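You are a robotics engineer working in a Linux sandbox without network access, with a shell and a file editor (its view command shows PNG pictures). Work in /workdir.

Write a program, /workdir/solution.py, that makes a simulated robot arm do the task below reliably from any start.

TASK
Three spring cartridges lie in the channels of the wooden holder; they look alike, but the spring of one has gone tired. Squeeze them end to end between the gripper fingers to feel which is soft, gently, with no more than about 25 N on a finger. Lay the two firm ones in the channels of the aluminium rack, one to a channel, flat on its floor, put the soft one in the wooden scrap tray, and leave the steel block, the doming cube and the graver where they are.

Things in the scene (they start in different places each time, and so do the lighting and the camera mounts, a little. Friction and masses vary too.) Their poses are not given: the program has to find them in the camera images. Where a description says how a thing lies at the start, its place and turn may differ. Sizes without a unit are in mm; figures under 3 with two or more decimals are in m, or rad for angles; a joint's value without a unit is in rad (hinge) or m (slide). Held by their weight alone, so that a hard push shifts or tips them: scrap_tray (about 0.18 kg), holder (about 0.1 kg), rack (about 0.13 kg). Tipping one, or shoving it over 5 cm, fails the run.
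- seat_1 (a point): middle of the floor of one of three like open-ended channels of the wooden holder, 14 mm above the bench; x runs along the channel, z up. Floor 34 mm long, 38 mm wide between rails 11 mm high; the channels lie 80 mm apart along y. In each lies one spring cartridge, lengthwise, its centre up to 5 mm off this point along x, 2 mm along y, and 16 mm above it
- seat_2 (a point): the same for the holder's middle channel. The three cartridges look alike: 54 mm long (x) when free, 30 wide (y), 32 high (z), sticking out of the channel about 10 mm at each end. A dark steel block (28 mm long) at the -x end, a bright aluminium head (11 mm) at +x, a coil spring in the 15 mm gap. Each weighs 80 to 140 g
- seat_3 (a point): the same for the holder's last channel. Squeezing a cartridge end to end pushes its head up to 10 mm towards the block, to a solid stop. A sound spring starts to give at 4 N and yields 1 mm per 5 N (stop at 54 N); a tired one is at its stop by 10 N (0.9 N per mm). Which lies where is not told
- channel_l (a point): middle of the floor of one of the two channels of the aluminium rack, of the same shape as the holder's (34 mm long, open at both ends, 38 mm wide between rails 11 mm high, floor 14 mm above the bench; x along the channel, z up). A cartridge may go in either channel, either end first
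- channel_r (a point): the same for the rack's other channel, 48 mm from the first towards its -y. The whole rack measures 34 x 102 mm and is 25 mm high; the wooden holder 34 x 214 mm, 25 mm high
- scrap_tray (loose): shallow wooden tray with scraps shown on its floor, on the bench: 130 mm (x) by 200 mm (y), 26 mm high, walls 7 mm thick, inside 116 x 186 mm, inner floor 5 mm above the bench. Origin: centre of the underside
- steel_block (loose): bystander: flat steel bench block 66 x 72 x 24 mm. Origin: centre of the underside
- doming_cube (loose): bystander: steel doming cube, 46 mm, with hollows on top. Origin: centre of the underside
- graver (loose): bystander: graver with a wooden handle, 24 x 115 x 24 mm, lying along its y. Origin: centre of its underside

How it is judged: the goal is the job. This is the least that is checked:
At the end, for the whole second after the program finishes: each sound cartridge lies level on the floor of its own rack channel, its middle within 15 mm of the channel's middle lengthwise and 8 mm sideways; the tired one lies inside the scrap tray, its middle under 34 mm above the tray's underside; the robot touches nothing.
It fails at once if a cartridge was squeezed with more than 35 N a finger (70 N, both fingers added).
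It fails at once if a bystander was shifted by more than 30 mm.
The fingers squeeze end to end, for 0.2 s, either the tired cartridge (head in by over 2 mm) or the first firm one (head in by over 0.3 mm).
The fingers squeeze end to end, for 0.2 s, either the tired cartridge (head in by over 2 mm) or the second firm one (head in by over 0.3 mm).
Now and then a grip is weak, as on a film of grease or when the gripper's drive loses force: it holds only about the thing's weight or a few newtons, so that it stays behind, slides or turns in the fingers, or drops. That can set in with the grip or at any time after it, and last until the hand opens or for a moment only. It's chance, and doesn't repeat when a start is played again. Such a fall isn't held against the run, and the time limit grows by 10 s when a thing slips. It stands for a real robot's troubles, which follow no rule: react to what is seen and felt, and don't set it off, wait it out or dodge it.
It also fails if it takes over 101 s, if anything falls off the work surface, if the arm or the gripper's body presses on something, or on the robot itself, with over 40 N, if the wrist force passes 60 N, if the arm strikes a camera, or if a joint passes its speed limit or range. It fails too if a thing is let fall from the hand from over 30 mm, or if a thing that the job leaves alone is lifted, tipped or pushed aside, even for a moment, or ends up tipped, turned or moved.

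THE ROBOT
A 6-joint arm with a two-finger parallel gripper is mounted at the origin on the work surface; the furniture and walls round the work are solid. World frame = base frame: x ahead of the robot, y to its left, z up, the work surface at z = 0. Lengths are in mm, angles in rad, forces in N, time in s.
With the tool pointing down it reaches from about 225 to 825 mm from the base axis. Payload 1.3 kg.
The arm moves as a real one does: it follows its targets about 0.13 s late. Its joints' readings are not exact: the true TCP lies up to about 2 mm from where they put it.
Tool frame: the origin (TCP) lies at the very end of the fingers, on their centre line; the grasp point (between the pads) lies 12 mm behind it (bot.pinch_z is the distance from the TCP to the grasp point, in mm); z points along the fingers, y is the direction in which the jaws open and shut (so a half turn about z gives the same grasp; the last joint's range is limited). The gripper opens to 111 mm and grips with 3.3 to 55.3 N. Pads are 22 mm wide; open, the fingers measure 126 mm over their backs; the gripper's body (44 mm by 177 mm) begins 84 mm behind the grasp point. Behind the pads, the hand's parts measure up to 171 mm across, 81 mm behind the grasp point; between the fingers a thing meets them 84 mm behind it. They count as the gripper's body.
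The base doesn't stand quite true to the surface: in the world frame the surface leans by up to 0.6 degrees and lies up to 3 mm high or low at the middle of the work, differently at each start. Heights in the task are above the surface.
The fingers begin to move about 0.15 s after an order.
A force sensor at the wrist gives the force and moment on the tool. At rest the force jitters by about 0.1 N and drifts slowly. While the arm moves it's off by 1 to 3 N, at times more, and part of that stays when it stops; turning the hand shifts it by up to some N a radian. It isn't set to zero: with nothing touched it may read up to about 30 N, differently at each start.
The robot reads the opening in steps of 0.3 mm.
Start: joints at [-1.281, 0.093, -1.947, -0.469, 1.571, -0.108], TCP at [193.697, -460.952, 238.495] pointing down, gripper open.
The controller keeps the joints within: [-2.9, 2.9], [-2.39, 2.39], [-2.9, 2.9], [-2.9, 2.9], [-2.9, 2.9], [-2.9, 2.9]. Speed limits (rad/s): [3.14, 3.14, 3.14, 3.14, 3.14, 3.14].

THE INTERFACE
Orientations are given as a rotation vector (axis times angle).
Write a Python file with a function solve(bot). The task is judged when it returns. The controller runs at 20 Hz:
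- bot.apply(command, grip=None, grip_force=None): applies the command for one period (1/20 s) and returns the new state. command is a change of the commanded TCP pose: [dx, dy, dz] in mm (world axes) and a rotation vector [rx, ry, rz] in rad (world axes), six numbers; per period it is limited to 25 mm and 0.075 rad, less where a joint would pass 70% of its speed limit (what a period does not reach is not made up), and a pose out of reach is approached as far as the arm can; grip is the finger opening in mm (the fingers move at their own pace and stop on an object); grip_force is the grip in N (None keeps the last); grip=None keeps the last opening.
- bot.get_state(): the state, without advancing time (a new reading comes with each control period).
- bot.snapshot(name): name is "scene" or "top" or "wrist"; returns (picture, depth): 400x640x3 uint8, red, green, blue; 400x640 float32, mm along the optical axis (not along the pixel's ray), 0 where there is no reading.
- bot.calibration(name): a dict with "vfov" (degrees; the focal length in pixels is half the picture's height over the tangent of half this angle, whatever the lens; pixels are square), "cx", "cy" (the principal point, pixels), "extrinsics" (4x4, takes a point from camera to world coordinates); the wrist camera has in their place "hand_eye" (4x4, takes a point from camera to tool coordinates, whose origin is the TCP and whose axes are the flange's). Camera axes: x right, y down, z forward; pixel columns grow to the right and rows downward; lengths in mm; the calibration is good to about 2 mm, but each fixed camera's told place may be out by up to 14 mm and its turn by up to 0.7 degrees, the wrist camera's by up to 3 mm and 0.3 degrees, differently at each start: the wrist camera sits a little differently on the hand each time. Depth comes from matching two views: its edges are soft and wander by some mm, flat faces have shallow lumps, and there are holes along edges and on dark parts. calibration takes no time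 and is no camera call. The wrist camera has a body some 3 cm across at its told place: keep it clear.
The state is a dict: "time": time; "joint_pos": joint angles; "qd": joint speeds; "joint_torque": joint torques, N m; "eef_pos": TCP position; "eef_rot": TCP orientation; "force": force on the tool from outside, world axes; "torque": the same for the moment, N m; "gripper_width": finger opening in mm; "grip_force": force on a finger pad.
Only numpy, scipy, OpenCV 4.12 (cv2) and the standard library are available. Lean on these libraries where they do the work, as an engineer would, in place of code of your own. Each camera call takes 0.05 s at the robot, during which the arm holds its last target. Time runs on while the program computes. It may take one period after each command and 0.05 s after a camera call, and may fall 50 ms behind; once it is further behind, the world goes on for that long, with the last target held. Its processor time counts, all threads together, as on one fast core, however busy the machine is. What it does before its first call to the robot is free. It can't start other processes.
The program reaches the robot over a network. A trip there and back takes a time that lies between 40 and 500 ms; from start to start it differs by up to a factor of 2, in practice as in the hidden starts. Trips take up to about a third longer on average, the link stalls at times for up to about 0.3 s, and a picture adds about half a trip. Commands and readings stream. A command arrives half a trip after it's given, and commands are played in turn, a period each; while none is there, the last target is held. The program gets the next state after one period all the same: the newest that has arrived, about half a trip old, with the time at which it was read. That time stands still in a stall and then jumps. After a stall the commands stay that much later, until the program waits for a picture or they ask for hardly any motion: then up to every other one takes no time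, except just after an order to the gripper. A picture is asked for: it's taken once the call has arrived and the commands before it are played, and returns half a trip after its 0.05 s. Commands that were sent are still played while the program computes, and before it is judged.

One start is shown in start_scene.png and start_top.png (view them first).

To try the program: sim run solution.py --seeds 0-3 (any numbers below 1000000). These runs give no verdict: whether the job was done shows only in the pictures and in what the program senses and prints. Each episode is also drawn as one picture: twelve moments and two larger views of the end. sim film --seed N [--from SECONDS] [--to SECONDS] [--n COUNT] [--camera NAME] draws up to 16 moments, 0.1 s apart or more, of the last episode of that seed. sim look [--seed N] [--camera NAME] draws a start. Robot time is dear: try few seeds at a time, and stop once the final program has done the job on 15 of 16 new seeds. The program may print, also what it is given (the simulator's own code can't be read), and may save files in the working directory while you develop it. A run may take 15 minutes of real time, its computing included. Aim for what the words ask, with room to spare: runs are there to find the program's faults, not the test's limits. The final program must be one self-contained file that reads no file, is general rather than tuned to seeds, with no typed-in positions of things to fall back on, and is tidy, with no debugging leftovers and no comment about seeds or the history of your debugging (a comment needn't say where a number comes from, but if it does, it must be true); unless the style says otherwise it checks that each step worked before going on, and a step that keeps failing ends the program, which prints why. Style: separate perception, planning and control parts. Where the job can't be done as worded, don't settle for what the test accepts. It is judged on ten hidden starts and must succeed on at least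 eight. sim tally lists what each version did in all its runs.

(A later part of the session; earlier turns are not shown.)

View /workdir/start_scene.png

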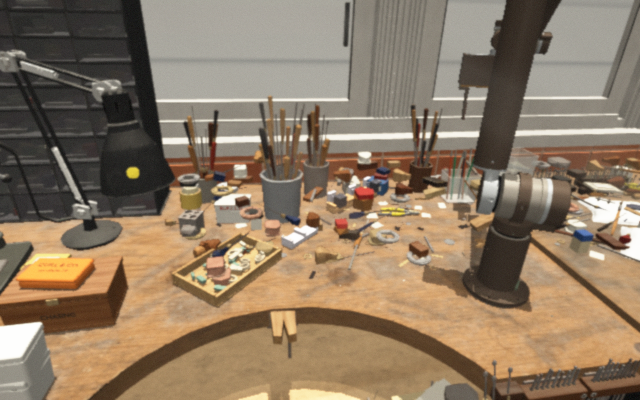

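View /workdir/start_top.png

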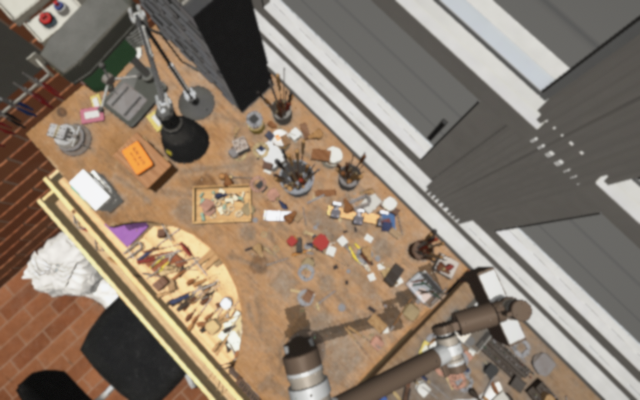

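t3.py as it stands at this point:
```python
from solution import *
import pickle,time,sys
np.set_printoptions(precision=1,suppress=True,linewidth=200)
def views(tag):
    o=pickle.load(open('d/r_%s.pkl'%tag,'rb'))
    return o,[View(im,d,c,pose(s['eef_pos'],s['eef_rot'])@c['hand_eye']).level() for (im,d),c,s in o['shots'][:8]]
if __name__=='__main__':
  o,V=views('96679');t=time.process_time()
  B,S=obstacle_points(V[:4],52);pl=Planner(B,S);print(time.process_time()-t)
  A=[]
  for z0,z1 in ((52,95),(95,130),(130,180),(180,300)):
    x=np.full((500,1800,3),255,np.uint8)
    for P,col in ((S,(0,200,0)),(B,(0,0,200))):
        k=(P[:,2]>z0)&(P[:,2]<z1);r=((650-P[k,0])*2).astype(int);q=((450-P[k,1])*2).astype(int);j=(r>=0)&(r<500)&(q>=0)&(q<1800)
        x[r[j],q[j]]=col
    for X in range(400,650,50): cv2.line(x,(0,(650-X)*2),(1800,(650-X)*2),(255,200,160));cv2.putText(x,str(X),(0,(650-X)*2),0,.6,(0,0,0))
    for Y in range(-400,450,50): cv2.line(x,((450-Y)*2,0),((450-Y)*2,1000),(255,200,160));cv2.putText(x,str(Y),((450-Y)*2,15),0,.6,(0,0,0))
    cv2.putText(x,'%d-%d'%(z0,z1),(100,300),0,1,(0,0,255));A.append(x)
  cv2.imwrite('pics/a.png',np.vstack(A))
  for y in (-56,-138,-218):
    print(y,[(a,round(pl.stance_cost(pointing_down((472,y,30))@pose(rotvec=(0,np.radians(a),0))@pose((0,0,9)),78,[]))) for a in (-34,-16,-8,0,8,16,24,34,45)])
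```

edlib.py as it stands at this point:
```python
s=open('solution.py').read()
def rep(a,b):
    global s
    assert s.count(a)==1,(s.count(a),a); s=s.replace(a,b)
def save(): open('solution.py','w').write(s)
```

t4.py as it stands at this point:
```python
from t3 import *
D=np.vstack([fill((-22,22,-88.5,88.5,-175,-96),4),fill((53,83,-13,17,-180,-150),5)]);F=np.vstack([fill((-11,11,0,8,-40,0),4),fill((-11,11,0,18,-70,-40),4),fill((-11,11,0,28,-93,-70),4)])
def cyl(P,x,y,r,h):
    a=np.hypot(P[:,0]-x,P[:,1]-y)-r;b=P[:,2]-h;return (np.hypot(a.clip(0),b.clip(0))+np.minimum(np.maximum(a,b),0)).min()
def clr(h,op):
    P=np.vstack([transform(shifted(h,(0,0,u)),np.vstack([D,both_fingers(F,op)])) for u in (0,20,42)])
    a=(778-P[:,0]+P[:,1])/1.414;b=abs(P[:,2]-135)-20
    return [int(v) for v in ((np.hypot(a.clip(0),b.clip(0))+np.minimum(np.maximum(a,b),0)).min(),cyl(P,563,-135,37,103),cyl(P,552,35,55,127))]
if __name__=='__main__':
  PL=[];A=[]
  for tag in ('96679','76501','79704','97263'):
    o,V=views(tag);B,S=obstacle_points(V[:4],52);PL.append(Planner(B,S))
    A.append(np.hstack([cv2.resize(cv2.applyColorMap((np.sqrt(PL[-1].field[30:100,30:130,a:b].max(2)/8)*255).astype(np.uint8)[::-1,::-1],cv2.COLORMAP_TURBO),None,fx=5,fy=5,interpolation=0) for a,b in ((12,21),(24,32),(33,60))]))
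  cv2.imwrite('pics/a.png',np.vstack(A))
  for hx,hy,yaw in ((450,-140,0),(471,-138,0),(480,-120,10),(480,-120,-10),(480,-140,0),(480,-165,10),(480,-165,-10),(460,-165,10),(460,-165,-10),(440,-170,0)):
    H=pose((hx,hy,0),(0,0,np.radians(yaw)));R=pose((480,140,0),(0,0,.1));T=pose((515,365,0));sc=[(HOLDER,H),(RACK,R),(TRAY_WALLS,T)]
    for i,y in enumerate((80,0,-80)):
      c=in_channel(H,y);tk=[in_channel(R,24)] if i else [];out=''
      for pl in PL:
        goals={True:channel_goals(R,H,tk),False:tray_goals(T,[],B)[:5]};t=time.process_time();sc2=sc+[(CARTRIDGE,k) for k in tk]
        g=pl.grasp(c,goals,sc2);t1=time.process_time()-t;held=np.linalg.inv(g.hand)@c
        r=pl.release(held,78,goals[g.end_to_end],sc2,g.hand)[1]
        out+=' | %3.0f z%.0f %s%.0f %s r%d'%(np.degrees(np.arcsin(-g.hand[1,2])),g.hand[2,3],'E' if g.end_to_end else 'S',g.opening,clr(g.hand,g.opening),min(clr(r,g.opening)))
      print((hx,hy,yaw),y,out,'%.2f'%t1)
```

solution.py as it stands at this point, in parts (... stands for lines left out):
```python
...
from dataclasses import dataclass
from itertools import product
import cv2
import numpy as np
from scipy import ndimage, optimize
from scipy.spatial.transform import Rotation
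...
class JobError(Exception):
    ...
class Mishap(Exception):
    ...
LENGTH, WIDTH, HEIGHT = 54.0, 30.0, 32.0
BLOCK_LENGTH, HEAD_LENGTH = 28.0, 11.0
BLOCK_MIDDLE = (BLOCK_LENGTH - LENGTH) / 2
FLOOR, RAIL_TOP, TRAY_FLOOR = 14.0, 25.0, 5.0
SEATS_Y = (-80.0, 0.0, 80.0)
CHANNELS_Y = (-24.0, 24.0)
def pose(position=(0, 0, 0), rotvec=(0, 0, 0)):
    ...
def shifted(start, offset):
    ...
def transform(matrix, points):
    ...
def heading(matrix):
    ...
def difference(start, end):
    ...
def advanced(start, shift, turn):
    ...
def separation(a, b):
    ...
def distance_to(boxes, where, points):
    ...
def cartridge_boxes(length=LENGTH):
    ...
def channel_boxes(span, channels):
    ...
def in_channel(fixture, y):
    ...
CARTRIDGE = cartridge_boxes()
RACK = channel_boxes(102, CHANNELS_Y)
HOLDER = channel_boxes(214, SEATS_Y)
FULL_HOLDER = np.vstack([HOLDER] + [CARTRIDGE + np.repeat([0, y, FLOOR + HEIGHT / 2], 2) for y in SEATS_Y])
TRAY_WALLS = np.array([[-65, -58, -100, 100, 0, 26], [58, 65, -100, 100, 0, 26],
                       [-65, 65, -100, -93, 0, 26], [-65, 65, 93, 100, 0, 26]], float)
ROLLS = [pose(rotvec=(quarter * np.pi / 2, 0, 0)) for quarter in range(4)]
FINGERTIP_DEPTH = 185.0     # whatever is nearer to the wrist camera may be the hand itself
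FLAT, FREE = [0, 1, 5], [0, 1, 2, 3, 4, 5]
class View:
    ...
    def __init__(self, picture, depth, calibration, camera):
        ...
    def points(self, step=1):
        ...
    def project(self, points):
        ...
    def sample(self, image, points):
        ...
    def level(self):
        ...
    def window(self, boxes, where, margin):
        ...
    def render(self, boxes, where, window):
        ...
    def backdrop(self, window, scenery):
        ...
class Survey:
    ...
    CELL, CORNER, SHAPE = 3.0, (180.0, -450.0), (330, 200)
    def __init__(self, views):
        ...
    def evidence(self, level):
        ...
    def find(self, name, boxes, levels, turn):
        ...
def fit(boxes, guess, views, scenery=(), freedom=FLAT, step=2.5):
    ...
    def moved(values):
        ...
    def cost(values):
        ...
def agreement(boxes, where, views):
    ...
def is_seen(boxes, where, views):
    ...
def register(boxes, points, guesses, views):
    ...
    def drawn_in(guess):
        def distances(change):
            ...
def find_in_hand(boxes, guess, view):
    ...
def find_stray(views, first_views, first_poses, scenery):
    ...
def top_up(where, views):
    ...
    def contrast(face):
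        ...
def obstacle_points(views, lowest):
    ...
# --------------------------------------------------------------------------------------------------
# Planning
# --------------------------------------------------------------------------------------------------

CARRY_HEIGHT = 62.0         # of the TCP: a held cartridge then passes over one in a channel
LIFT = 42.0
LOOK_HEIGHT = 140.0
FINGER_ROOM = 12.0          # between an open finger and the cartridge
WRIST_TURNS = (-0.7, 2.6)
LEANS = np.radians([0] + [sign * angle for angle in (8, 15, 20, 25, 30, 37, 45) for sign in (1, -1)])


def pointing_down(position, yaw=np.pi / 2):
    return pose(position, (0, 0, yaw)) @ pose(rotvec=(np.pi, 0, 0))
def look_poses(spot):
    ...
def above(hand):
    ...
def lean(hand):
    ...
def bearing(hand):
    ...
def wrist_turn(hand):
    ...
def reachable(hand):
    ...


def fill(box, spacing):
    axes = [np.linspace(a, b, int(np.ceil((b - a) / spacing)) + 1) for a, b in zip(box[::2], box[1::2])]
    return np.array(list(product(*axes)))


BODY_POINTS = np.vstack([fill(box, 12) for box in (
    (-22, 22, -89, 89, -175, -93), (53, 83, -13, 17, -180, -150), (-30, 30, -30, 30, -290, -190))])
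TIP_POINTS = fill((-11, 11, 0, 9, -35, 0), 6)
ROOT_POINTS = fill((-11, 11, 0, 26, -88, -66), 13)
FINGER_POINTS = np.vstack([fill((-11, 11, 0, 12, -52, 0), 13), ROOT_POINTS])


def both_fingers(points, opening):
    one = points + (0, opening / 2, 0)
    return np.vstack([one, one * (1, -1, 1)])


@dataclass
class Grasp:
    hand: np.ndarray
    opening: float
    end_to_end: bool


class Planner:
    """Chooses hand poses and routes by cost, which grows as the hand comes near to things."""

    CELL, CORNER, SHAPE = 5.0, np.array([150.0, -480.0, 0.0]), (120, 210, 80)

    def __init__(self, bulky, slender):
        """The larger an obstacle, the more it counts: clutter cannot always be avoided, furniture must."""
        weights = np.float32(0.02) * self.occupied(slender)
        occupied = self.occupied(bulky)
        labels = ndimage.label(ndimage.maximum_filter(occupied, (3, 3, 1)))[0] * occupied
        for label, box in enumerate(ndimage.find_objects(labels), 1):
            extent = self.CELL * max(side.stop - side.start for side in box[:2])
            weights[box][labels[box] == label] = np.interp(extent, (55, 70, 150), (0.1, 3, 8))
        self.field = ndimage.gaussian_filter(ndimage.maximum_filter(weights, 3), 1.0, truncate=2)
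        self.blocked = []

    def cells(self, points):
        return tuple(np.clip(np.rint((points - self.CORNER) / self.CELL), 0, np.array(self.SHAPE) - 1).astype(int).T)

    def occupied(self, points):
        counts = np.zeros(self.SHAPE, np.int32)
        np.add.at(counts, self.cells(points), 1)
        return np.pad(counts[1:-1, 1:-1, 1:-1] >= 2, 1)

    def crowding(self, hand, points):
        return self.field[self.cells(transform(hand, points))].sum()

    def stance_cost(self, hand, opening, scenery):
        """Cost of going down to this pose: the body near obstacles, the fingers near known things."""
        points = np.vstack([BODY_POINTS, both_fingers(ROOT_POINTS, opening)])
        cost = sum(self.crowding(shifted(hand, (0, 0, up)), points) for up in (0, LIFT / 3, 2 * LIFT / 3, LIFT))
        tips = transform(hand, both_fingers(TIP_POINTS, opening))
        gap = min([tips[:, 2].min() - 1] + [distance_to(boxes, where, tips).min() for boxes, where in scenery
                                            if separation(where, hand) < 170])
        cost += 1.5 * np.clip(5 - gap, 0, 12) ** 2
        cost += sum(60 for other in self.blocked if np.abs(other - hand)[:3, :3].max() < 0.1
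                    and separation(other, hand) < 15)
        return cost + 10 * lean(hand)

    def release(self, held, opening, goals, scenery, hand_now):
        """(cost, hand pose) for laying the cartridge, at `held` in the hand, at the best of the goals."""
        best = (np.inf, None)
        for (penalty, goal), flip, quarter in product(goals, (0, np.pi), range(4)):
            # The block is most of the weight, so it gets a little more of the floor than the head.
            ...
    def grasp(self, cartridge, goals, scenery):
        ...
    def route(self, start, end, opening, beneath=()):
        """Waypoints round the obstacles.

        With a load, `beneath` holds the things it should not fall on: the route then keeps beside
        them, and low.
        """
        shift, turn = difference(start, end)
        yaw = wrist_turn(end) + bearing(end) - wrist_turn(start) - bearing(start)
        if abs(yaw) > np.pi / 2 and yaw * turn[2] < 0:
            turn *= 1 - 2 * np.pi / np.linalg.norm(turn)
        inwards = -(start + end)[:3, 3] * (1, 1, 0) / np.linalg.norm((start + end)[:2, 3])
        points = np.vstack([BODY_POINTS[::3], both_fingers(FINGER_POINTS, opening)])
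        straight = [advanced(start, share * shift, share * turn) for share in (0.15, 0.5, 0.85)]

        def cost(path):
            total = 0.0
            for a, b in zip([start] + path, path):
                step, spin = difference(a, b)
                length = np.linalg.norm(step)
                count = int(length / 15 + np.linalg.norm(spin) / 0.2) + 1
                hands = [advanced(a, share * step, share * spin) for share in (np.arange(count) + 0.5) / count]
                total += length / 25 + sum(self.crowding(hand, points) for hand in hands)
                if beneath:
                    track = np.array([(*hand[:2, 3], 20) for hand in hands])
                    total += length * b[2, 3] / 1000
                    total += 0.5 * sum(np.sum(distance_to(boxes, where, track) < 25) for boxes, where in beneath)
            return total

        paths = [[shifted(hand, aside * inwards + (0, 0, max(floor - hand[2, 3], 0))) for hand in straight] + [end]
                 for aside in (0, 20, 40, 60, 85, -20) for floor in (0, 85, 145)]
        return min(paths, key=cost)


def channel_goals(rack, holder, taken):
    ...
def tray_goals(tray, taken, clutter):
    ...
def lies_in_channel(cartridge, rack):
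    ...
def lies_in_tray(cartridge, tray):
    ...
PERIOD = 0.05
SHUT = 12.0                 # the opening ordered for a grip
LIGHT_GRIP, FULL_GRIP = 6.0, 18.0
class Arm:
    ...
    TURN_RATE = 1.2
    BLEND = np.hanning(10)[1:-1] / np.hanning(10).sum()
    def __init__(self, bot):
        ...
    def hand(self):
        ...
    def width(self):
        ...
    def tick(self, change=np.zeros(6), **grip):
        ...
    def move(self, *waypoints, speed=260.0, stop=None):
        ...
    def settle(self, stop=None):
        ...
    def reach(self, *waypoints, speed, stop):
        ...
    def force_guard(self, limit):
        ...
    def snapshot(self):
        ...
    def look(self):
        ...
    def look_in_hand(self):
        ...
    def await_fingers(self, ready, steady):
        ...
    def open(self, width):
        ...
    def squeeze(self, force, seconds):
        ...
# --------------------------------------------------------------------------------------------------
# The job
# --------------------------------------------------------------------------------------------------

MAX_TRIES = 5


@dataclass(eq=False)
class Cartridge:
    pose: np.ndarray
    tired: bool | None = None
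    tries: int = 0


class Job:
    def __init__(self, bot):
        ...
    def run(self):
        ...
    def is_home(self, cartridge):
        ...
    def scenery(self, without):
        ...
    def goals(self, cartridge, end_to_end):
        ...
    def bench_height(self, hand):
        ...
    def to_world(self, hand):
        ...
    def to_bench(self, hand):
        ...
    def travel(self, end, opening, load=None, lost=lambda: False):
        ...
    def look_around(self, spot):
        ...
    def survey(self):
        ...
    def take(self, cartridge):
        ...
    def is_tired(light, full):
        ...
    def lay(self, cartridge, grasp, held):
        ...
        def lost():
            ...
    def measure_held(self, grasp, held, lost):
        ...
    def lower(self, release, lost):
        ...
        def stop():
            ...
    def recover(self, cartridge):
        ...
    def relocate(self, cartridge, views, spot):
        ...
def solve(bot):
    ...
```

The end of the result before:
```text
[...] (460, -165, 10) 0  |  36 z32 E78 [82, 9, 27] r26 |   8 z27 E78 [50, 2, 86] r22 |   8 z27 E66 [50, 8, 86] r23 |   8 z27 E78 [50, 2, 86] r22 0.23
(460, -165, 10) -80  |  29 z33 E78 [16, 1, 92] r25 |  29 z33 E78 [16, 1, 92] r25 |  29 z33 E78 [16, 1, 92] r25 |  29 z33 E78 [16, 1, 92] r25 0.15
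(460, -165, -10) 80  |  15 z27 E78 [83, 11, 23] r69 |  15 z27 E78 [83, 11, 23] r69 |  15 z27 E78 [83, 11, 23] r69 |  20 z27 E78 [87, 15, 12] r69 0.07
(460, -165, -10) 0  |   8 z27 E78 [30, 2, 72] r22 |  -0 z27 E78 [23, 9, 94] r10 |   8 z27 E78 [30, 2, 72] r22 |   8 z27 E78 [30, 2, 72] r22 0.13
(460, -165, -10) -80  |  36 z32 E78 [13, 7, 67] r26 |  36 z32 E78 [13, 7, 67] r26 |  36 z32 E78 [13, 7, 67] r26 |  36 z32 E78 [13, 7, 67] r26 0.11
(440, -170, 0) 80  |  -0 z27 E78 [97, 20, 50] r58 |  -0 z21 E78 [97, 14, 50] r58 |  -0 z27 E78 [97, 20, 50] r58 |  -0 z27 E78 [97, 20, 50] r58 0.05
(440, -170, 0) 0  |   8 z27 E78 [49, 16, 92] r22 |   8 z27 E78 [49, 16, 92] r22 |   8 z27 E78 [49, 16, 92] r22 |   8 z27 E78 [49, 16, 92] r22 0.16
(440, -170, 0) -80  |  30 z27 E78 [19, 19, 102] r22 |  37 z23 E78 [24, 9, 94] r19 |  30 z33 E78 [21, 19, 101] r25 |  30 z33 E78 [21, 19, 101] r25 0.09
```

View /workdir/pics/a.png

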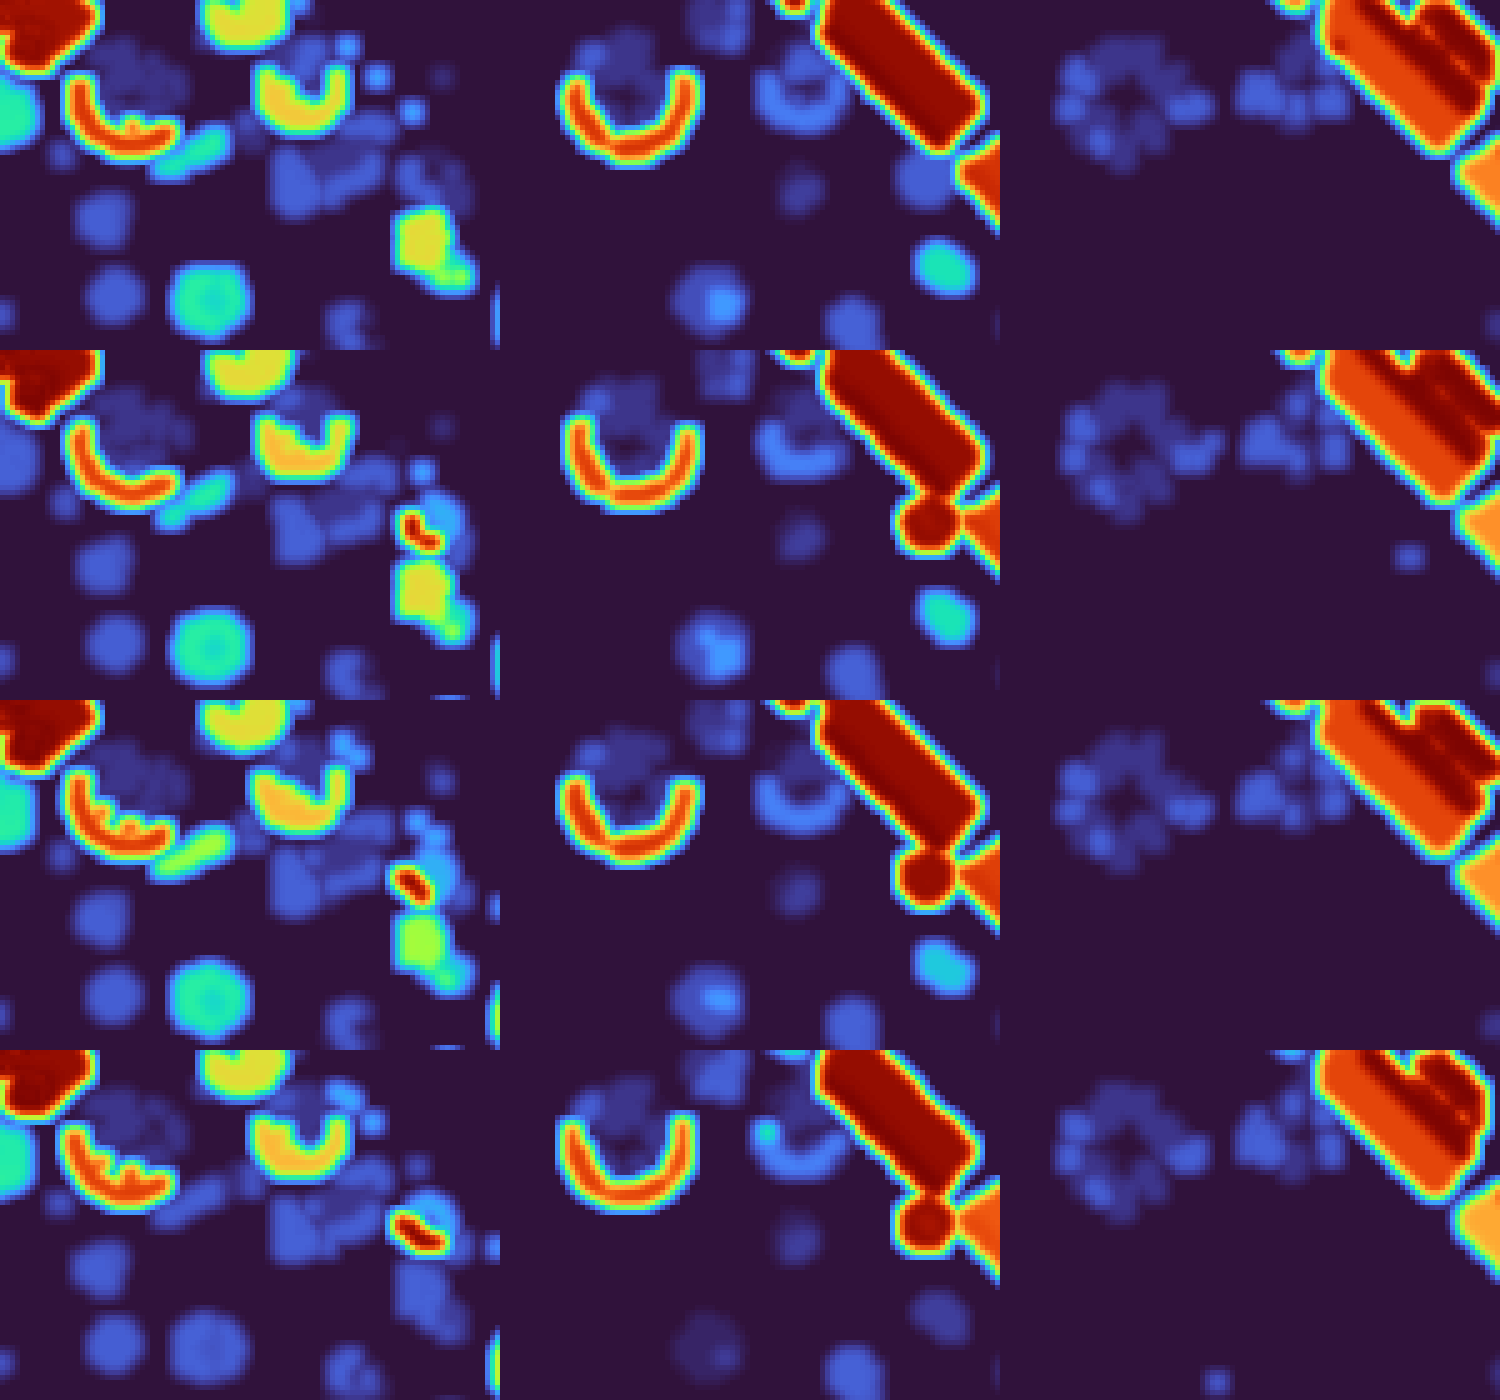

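```bash
cd /workdir; cat > fi.py <<'E'
from t3 import *
o=pickle.load(open('d/r_96679.pkl','rb'))
(im,d),c,s=o['shots'][1];v=View(im,d,c,c['hand_eye']);f=cv2.medianBlur(d,3);ok=(cv2.dilate(f,np.ones((3,3)))-cv2.erode(f,np.ones((3,3)))<6)&(d>0)&(d<190)
P=v.points()[ok];P=P[P[:,0]>5];print(s['gripper_width'])
for z in range(0,-105,-5):
    k=P[(abs(P[:,2]-z)<2)]
    if len(k)>5: print(z,[np.percentile(k[k[:,1]*sg>0,1]*sg,[1,99]) for sg in (1,-1) if (k[:,1]*sg>0).any()],np.percentile(k[:,0],95).round(1))
E
python3 fi.py
```

```text
111.11500000000001
0 [array([114.9, 160.8]), array([58.6, 62.5])] 28.7
-5 [array([ 54.8, 152.1]), array([57.5, 61.1])] 27.9
-10 [array([ 53.6, 150.2]), array([57.1, 62.7])] 10.8
-15 [array([53.5, 60.3]), array([57.2, 62.2])] 10.5
-20 [array([53.4, 60. ]), array([56.7, 64.1])] 10.4
-25 [array([53.6, 60.6]), array([56.7, 62.9])] 10.8
-30 [array([53.9, 60.8]), array([56.8, 63.1])] 10.8
-35 [array([53.4, 60.6]), array([56.8, 64.7])] 10.8
-40 [array([53.6, 62.5]), array([56.5, 64.8])] 10.9
-45 [array([53.3, 61.9]), array([56.4, 65.1])] 10.6
-50 [array([53.2, 61.7]), array([56.7, 64.5])] 10.9
-55 [array([55.1, 62.4]), array([58.5, 65. ])] 11.1
-60 [array([56.4, 62.7]), array([59.2, 66. ])] 10.7
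-65 [array([56.3, 63.6]), array([59.2, 66.6])] 10.9
-70 [array([56. , 63.5]), array([59.3, 67.1])] 10.8
-75 [array([56.2, 64.2]), array([59.2, 67.1])] 11.0
-80 [array([55.9, 63.3]), array([59.1, 67. ])] 11.0
-85 [array([56.1, 73.9]), array([59. , 75.8])] 11.7
-90 [array([56.1, 80.2]), array([59. , 75.1])] 18.8
-95 [array([56.1, 76.6]), array([58.9, 72.3])] 19.0
-100 [array([ 3.7, 72.7]), array([13.3, 68.3])] 20.2
```

```bash
cd /workdir; cat > ed3.py <<'E'
from edlib import *
import edlib
a=edlib.s.index("BODY_POINTS = ");b=edlib.s.index("@dataclass\nclass Grasp")
rep(edlib.s[a:b],'''def hand_boxes(opening):
    """In the tool frame: the two fingers, their carriages, the gripper's body, the camera, the wrist."""
    a = opening / 2
    return np.array([(-11, 11, a, a + 9, -84, 0), (-11, 11, -a - 9, -a, -84, 0), (-15, 15, -a - 30, a + 30, -96, -84),
                     (-22, 22, -89, 89, -175, -96), (53, 83, -13, 17, -180, -150), (-35, 35, -35, 35, -290, -175)])


def fingertip_points(opening):
    one = fill((-11, 11, opening / 2, opening / 2 + 9, -35, 0), 6)
    return np.vstack([one, one * (1, -1, 1)])


''')
rep("return np.array(list(product(*axes)))","return np.stack(np.meshgrid(*axes), -1).reshape(-1, 3)")
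a=edlib.s.index("    def __init__(self, bulky, slender):");b=edlib.s.index("        gap = min([tips")
rep(edlib.s[a:b],'''    def __init__(self, bulky, slender):
        """Clutter lies right up against the work and cannot always be avoided; large solids must be."""
        weights = np.float32(0.02) * self.occupied(slender)
        occupied = self.occupied(bulky)
        labels = ndimage.label(ndimage.maximum_filter(occupied, (3, 3, 1)))[0] * occupied
        self.solids = []
        for label, box in enumerate(ndimage.find_objects(labels), 1):
            part = labels[box] == label
            large = self.CELL * max(part.shape[:2]) >= 65
            weights[box][part] = 5 if large else 0.1
            if large:
                self.solids.append((np.argwhere(part) + [side.start for side in box]) * self.CELL + self.CORNER)
        self.field = ndimage.gaussian_filter(ndimage.maximum_filter(weights, 3), 1.0, truncate=2)
        self.blocked = []

    def cells(self, points):
        return tuple(np.clip(np.rint((points - self.CORNER) / self.CELL), 0, np.array(self.SHAPE) - 1).astype(int).T)

    def occupied(self, points):
        counts = np.zeros(self.SHAPE, np.int32)
        np.add.at(counts, self.cells(points), 1)
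        return np.pad(counts[1:-1, 1:-1, 1:-1] >= 2, 1)

    def stance_cost(self, hand, opening, scenery):
        """Cost of going down to this pose: the hand near solids, the fingers near known things."""
        cost = 0.0
        for solid in self.solids:
            near = solid[np.all(np.abs(transform(np.linalg.inv(hand), solid)[:, :2] - (20, 0)) < (95, 105), axis=1)]
            if len(near):
                gap = min(distance_to(hand_boxes(opening)[2:], shifted(hand, (0, 0, up)), near).min()
                          for up in (0, LIFT / 2, LIFT))
                cost += 0.6 * max(11 - gap, 0) ** 2
        tips = transform(hand, fingertip_points(opening))
''')
rep("points = np.vstack([BODY_POINTS[::3], both_fingers(FINGER_POINTS, opening)])","points = np.vstack([fill(box, 15) for box in hand_boxes(opening)[:5]])")
rep("total += length / 25 + sum(self.crowding(hand, points) for hand in hands)","total += length / 25 + self.field[self.cells(np.vstack([transform(h, points) for h in hands]))].sum()")
save()
E
python3 ed3.py; sed -i 's/^D=np.*/pass/; s/np.vstack(\[D,both_fingers(F,op)\])/np.vstack([fill(b,4) for b in hand_boxes(op)[:5]])/' t4.py;  OMP_NUM_THREADS=1 python3 t4.py
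```

```text
(450, -140, 0) 80  |  -0 z21 E78 [111, 25, 19] r58 |  -0 z21 E78 [111, 25, 19] r58 |  -0 z21 E78 [111, 25, 19] r58 |  -0 z21 E78 [111, 25, 19] r58 0.07
(450, -140, 0) 0  |   8 z27 E78 [63, 10, 67] r22 |  -0 z21 E78 [54, 7, 82] r10 |   8 z27 E78 [63, 10, 67] r22 |   8 z27 E78 [63, 10, 67] r22 0.30
(450, -140, 0) -80  |  15 z21 E78 [14, 11, 108] r20 |  15 z21 E78 [14, 11, 108] r20 |  15 z21 E78 [14, 11, 108] r20 |  15 z21 E78 [14, 11, 108] r20 0.28
(471, -138, 0) 80  |  -0 z21 E78 [97, 22, 16] r58 |  -0 z21 E78 [97, 22, 16] r58 |  -0 z21 E78 [97, 22, 16] r58 |  -0 z21 E78 [97, 22, 16] r58 0.08
(471, -138, 0) 0  |  -0 z33 E78 [41, 7, 78] r10 |  -0 z33 E78 [41, 7, 78] r10 |   8 z33 E78 [50, 7, 58] r22 |   8 z33 E78 [50, 7, 58] r22 0.31
(471, -138, 0) -80  |  20 z33 E78 [9, 9, 84] r24 |  20 z33 E78 [9, 9, 84] r24 |  25 z33 E78 [15, 2, 72] r24 |  20 z33 E78 [9, 9, 84] r24 0.31
(480, -120, 10) 80  | -20 z22 E78 [80, 20, 13] r20 | -20 z22 E78 [80, 20, 13] r20 | -20 z22 E78 [80, 20, 13] r20 | -15 z21 E78 [92, 28, 7] r30 0.12
(480, -120, 10) 0  |  25 z22 E78 [88, -2, 14] r19 |  25 z22 E78 [88, -2, 14] r19 |  25 z22 E78 [88, -2, 14] r19 |  25 z22 E78 [88, -2, 14] r19 0.37
(480, -120, 10) -80  |  15 z33 E78 [12, 0, 79] r23 |  15 z33 E78 [12, 0, 79] r23 |  15 z33 E78 [12, 0, 79] r23 |  15 z33 E78 [12, 0, 79] r23 0.34
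(480, -120, -10) 80  |  -8 z21 E78 [75, 13, 18] r44 |  -8 z21 E78 [75, 13, 18] r44 |  -8 z21 E78 [75, 13, 18] r44 |  -0 z21 E78 [86, 25, 8] r58 0.09
(480, -120, -10) 0  |  -0 z33 E78 [40, 0, 64] r10 |  -0 z33 E78 [40, 0, 64] r10 |   8 z33 E78 [48, 0, 44] r22 |   8 z33 E78 [48, 0, 44] r22 0.28
(480, -120, -10) -80  |  15 z27 E78 [8, 9, 78] r22 |  15 z27 E78 [8, 9, 78] r22 |  20 z33 E78 [14, 4, 65] r24 |  20 z33 E78 [14, 4, 65] r24 0.30
(480, -140, 0) 80  |  -0 z21 E78 [89, 21, 18] r58 |  -0 z21 E78 [89, 21, 18] r58 |  -0 z21 E78 [89, 21, 18] r58 |  -0 z21 E78 [89, 21, 18] r58 0.12
(480, -140, 0) 0  |  -0 z33 E78 [33, -1, 76] r10 |  -0 z33 E78 [33, -1, 76] r10 |   8 z33 E78 [43, -1, 55] r22 |   8 z33 E78 [43, -1, 55] r22 0.20
(480, -140, 0) -80  |  25 z33 E66 [7, 2, 69] r25 |  25 z33 E78 [7, 0, 69] r24 |  25 z33 E66 [7, 2, 69] r25 |  25 z33 E66 [7, 2, 69] r25 0.72
(480, -165, 10) 80  |  -0 z21 E78 [90, 15, 29] r58 |  -0 z21 E78 [90, 15, 29] r58 |  -0 z21 E78 [90, 15, 29] r58 |  -0 z21 E78 [90, 15, 29] r58 0.09
(480, -165, 10) 0  |  -0 z33 E78 [24, 2, 97] r10 |  -0 z33 E78 [24, 2, 97] r10 |   8 z33 E78 [36, 1, 77] r22 |   8 z33 E78 [36, 1, 77] r22 0.28
(480, -165, 10) -80  |  29 z33 E78 [2, 1, 81] r25 |  29 z33 E78 [2, 1, 81] r25 |  29 z33 E78 [2, 1, 81] r25 |  29 z33 E78 [2, 1, 81] r25 0.79
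(480, -165, -10) 80  |  15 z27 E78 [68, 0, 23] r69 |  15 z27 E78 [68, 0, 23] r69 |  20 z22 E78 [72, 0, 7] r67 |  20 z27 E78 [73, 0, 12] r69 0.22
(480, -165, -10) 0  |   8 z33 E78 [16, 0, 67] r22 |  -0 z33 E78 [8, 6, 91] r10 |   8 z33 E78 [16, 0, 67] r22 |   8 z33 E78 [16, 0, 67] r22 0.33
(480, -165, -10) -80  |   3 z33 S54 [11, 69, 152] r167 |   3 z33 S54 [11, 69, 152] r167 |   3 z33 S54 [11, 69, 152] r167 |   3 z33 S54 [18, 76, 154] r169 0.83
(460, -165, 10) 80  |  -0 z21 E78 [104, 18, 31] r58 |  -0 z21 E78 [104, 18, 31] r58 |  -0 z21 E78 [104, 18, 31] r58 |  -0 z21 E78 [104, 18, 31] r58 0.11
(460, -165, 10) 0  |  -0 z33 E78 [39, 14, 106] r10 |  -0 z33 E78 [39, 14, 106] r10 |   8 z33 E78 [50, 11, 89] r22 |   8 z33 E78 [50, 11, 89] r22 0.42
(460, -165, 10) -80  |  25 z33 E78 [9, 7, 103] r24 |  25 z33 E78 [9, 7, 103] r24 |  29 z33 E78 [16, 1, 92] r25 |  25 z33 E78 [9, 7, 103] r24 0.40
(460, -165, -10) 80  |  15 z27 E78 [82, 13, 23] r69 |  15 z21 E78 [81, 9, 17] r68 |  15 z27 E78 [82, 13, 23] r69 |  15 z21 E78 [81, 9, 17] r68 0.21
(460, -165, -10) 0  |  -0 z33 E78 [22, 14, 98] r10 |  -0 z27 E78 [22, 9, 94] r10 |   8 z33 E78 [30, 11, 74] r22 |   8 z33 E78 [30, 11, 74] r22 0.32
(460, -165, -10) -80  |  36 z28 E78 [11, 6, 71] r22 |  36 z28 E78 [11, 6, 71] r22 |  36 z28 E78 [11, 6, 71] r22 |  36 z28 E78 [11, 6, 71] r22 0.21
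(440, -170, 0) 80  |  -0 z21 E78 [96, 14, 50] r58 |  -0 z21 E78 [96, 14, 50] r58 |  -0 z21 E78 [96, 14, 50] r58 |  -0 z21 E78 [96, 14, 50] r58 0.08
(440, -170, 0) 0  |   8 z27 E78 [49, 16, 92] r22 |  -0 z21 E78 [40, 14, 108] r10 |   8 z27 E78 [49, 16, 92] r22 |   8 z27 E78 [49, 16, 92] r22 0.20
(440, -170, 0) -80  |  30 z22 E78 [16, 19, 104] r19 |  30 z22 E78 [16, 19, 104] r19 |  30 z22 E78 [16, 19, 104] r19 |  30 z22 E78 [16, 19, 104] r19 0.31
```

```bash
cd /workdir; sed -i 's/^FINGER_ROOM = 12.0 /FINGER_ROOM = 10.0 /' solution.py; cat solution.py dev.py > run.py; sim run run.py --seeds 1; sim run run.py --seeds 5-9
```

```text
seed 1: ran (61.68 s, 1.84 s of it while the program computed)
  peaks (forces smoothed over 0.04 s; joint_speed as a share of its limit): {'wrist_N': 7.89, 'joint_speed': 0.36}
  printed:
    tag 96679
      [16.7] holder [ 470.8 -137.6] -1 rack [480.8 165.1] tray [484.7 361.3]
       grasp [470.5 -55.9  21. ] [180.    0.   91.2] 74.0 True
    firm: 53.5 mm at 6 N, 51.0 mm at 18 N
      [25.4] held [-1.3 -2.  -9.3] [178.1  -0.9  89.3] 51.019
      [29.8] laid [3.5 1.1 0.2] [ 0.5  0.6 -2. ] True
       grasp [ 467.6 -138.    33. ] [180.   0.  89.] 74.0 True
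    firm: 53.5 mm at 6 N, 51.0 mm at 18 N
      [39.6] held [-0.7 -1.6  2.7] [177.2  -0.8  89.8] 50.706
      [43.9] laid [ 3.3 -0.1  0.4] [ 0.5  0.7 -1.2] True
       grasp [ 472.7 -215.7   32.7] [180.   25.   87.2] 66.0 True
    tired: 48.2 mm at 6 N, 43.5 mm at 18 N
      [55.8] held [-1.6 -1.9  3.5] [-154.    -0.4   87.9] 43.507000000000005
      [60.2] laid [ 3.5 25.1 21.5] [ 0.7  0.7 -0.8] True
    done: the firm cartridges lie in the rack, the tired one in the tray
    end 60.2417 max grip 19.8
seed 1 drawn, picture: /workdir/pics/film_17_1.png
1 run
seed 5: ran (59.75 s, 1.61 s of it while the program computed)
  peaks (forces smoothed over 0.04 s; joint_speed as a share of its limit): {'wrist_N': 5.78, 'joint_speed': 0.37}
  printed:
    tag 66644
      [15.8] holder [ 433.3 -156.8] -5 rack [440.8  99.1] tray [488.5 345.1]
       grasp [445.7 -79.2  21. ] [180.    0.   84.7] 74.0 True
    firm: 53.5 mm at 6 N, 51.0 mm at 18 N
      [23.5] held [ 0.   1.3 -8.1] [179.5  -0.1  91.1] 51.019
      [28.0] laid [ 3.3 -0.4 -0.3] [ 0.  -0.3  1. ] True
       grasp [ 432.5 -157.    32.6] [180.   30.   85.2] 74.0 True
    tired: 47.9 mm at 6 N, 43.5 mm at 18 N
      [39.0] held [0.3 1.1 5.8] [-150.    -0.5   89.4] 43.507000000000005
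      [43.4] laid [ 2.1 50.3 21.2] [ 0.5  0.5 -1.5] True
       grasp [ 422.5 -241.8   22.8] [180.  37.  83.] 74.0 True
    firm: 53.5 mm at 6 N, 51.0 mm at 18 N
      [53.9] held [ 0.6  1.3 -5.7] [-140.3   -0.6   90.1] 51.019
      [58.3] laid [ 1.6 -0.2  0.2] [ 1.5  0.6 -0.8] True
    done: the firm cartridges lie in the rack, the tired one in the tray
    end 58.35 max grip 18.3
seed 6: ran (61.33 s, 1.75 s of it while the program computed)
  peaks (forces smoothed over 0.04 s; joint_speed as a share of its limit): {'wrist_N': 9.33, 'joint_speed': 0.37}
  printed:
    tag 80387
      [16.8] holder [ 444.5 -154.6] 5 rack [470.3 147.4] tray [467.  321.6]
       grasp [432.1 -73.2  21. ] [180.    0.   96.7] 74.0 True
    firm: 53.5 mm at 6 N, 51.0 mm at 18 N
      [25.7] held [ -0.4   1.3 -10. ] [177.6  -0.9  90.1] 51.019
      [30.0] laid [2.8 0.8 0.4] [ 0.7  0.8 -1.6] True
       grasp [ 441.1 -157.5   21.1] [180.    8.   95.3] 74.0 True
    firm: 53.5 mm at 6 N, 51.0 mm at 18 N
      [39.7] held [-0.6  1.3 -9.7] [-173.4   -0.8   90.2] 51.019
      [44.1] laid [ 4.5 -0.8  0.5] [-0.9  0.2  0.2] True
       grasp [ 454.3 -239.6   21.5] [180.   20.   96.7] 74.0 True
    tired: 48.2 mm at 6 N, 43.5 mm at 18 N
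      [55.1] held [  1.3   1.5 -10.2] [-160.1   -0.5   89.9] 43.507000000000005
      [59.9] laid [  3.5 -50.8  21.6] [ 2.6  0.3 -0.2] True
    done: the firm cartridges lie in the rack, the tired one in the tray
    end 59.8833 max grip 18.3
seed 7: ran (59.77 s, 1.55 s of it while the program computed)
  peaks (forces smoothed over 0.04 s; joint_speed as a share of its limit): {'wrist_N': 5.68, 'joint_speed': 0.37}
  printed:
    tag 78689
      [15.8] holder [ 457.1 -126.4] -6 rack [458.7 164. ] tray [469.3 357.8]
       grasp [462.8 -46.9  21. ] [-180.     0.    85.1] 74.0 True
    firm: 53.5 mm at 6 N, 51.0 mm at 18 N
      [23.9] held [ 1.1 -0.3 -8.2] [179.1  -0.2  89.9] 51.019
      [28.1] laid [ 3.1 -0.5 -0.2] [-0.5  1.7  0.4] True
       grasp [ 462.7 -126.6   33. ] [180.    0.   85.4] 74.0 True
    tired: 47.9 mm at 6 N, 43.5 mm at 18 N
      [38.7] held [ 1.3 -0.6  3.7] [178.1   0.   90. ] 43.507000000000005
      [43.1] laid [ 2.3 51.3 21. ] [ 0.7  0.7 29.2] True
       grasp [ 446.1 -209.2   21.3] [180.   15.   84.6] 74.0 True
    firm: 54.1 mm at 6 N, 51.3 mm at 18 N
      [53.9] held [ 0.7 -0.4 -7.9] [-165.1   -0.4   91.5] 51.332
      [58.3] laid [ 3.  -0.3 -0. ] [-0.4  0.5 -0.3] True
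    done: the firm cartridges lie in the rack, the tired one in the tray
    end 58.3333 max grip 18.5
seed 8: ran (60.33 s, 1.63 s of it while the program computed)
  peaks (forces smoothed over 0.04 s; joint_speed as a share of its limit): {'wrist_N': 7.06, 'joint_speed': 0.37}
  printed:
    tag 69818
      [15.7] holder [ 411.2 -141.6] -7 rack [453.7 138.3] tray [476.6 349.1]
       grasp [417.2 -62.8  21. ] [180.   0.  84.] 74.0 True
    firm: 53.5 mm at 6 N, 51.0 mm at 18 N
      [23.9] held [-0.6 -0.5 -8.7] [177.8  -0.5  90.6] 51.019
      [28.2] laid [3.5 0.8 0. ] [-1.7  0.  -0.3] True
       grasp [ 409.  -142.    21.1] [180.    8.   83.3] 74.0 True
    tired: 48.2 mm at 6 N, 43.5 mm at 18 N
      [39.1] held [-0.2 -0.3 -8.3] [-173.5    0.1   88.1] 43.507000000000005
      [43.8] laid [ 2.6 49.8 21.1] [ 2.9  0.9 -2.1] True
       grasp [ 406.  -226.5   21.5] [180.   20.   81.9] 74.0 True
    firm: 53.8 mm at 6 N, 51.0 mm at 18 N
      [54.5] held [ 1.1 -0.6 -8.3] [-160.5   -0.1   89.3] 51.019
      [58.9] laid [ 3.3 -0.7  0.1] [-1.3  0.4 -2. ] True
    done: the firm cartridges lie in the rack, the tired one in the tray
    end 58.8667 max grip 19.8
seed 9: ran (58.11 s, 1.2 s of it while the program computed)
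  peaks (forces smoothed over 0.04 s; joint_speed as a share of its limit): {'wrist_N': 5.91, 'joint_speed': 0.37}
  printed:
    tag 78215
      [15.1] holder [ 439.4 -115.5] -10 rack [479.7 175.8] tray [508.5 338.5]
       grasp [449.5 -34.7  21. ] [180.    0.   80.7] 74.0 True
    tired: 48.2 mm at 6 N, 43.5 mm at 18 N
      [23.9] held [-1.   2.  -8.2] [177.4  -0.3  89.2] 43.507000000000005
      [28.6] laid [  2.  -25.8  21.2] [  2.6   0.9 -29.8] True
       grasp [ 438.2 -114.8   21. ] [180.    0.   80.3] 74.0 True
    firm: 53.5 mm at 6 N, 51.0 mm at 18 N
      [38.4] held [-1.3  1.8 -8.6] [178.2  -0.5  90.2] 51.019
      [42.6] laid [ 2.8 -0.  -0.2] [ 0.3  0.9 -0.8] True
       grasp [ 423.9 -193.5   21. ] [180.    0.   81.3] 74.0 True
    firm: 53.5 mm at 6 N, 51.0 mm at 18 N
      [52.4] held [-0.8  1.6 -8.6] [177.6  -0.2  90.3] 51.019
      [56.7] laid [ 2.8 -0.7 -0.3] [-0.2  1.7 -1.2] True
    done: the firm cartridges lie in the rack, the tired one in the tray
    end 56.6833 max grip 18.4
seed 5 drawn, picture: /workdir/pics/film_22_5.png
seed 6 drawn, picture: /workdir/pics/film_22_6.png
seed 7 drawn, picture: /workdir/pics/film_22_7.png
seed 8 drawn, picture: /workdir/pics/film_22_8.png
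seed 9 drawn, picture: /workdir/pics/film_22_9.png
5 run
```

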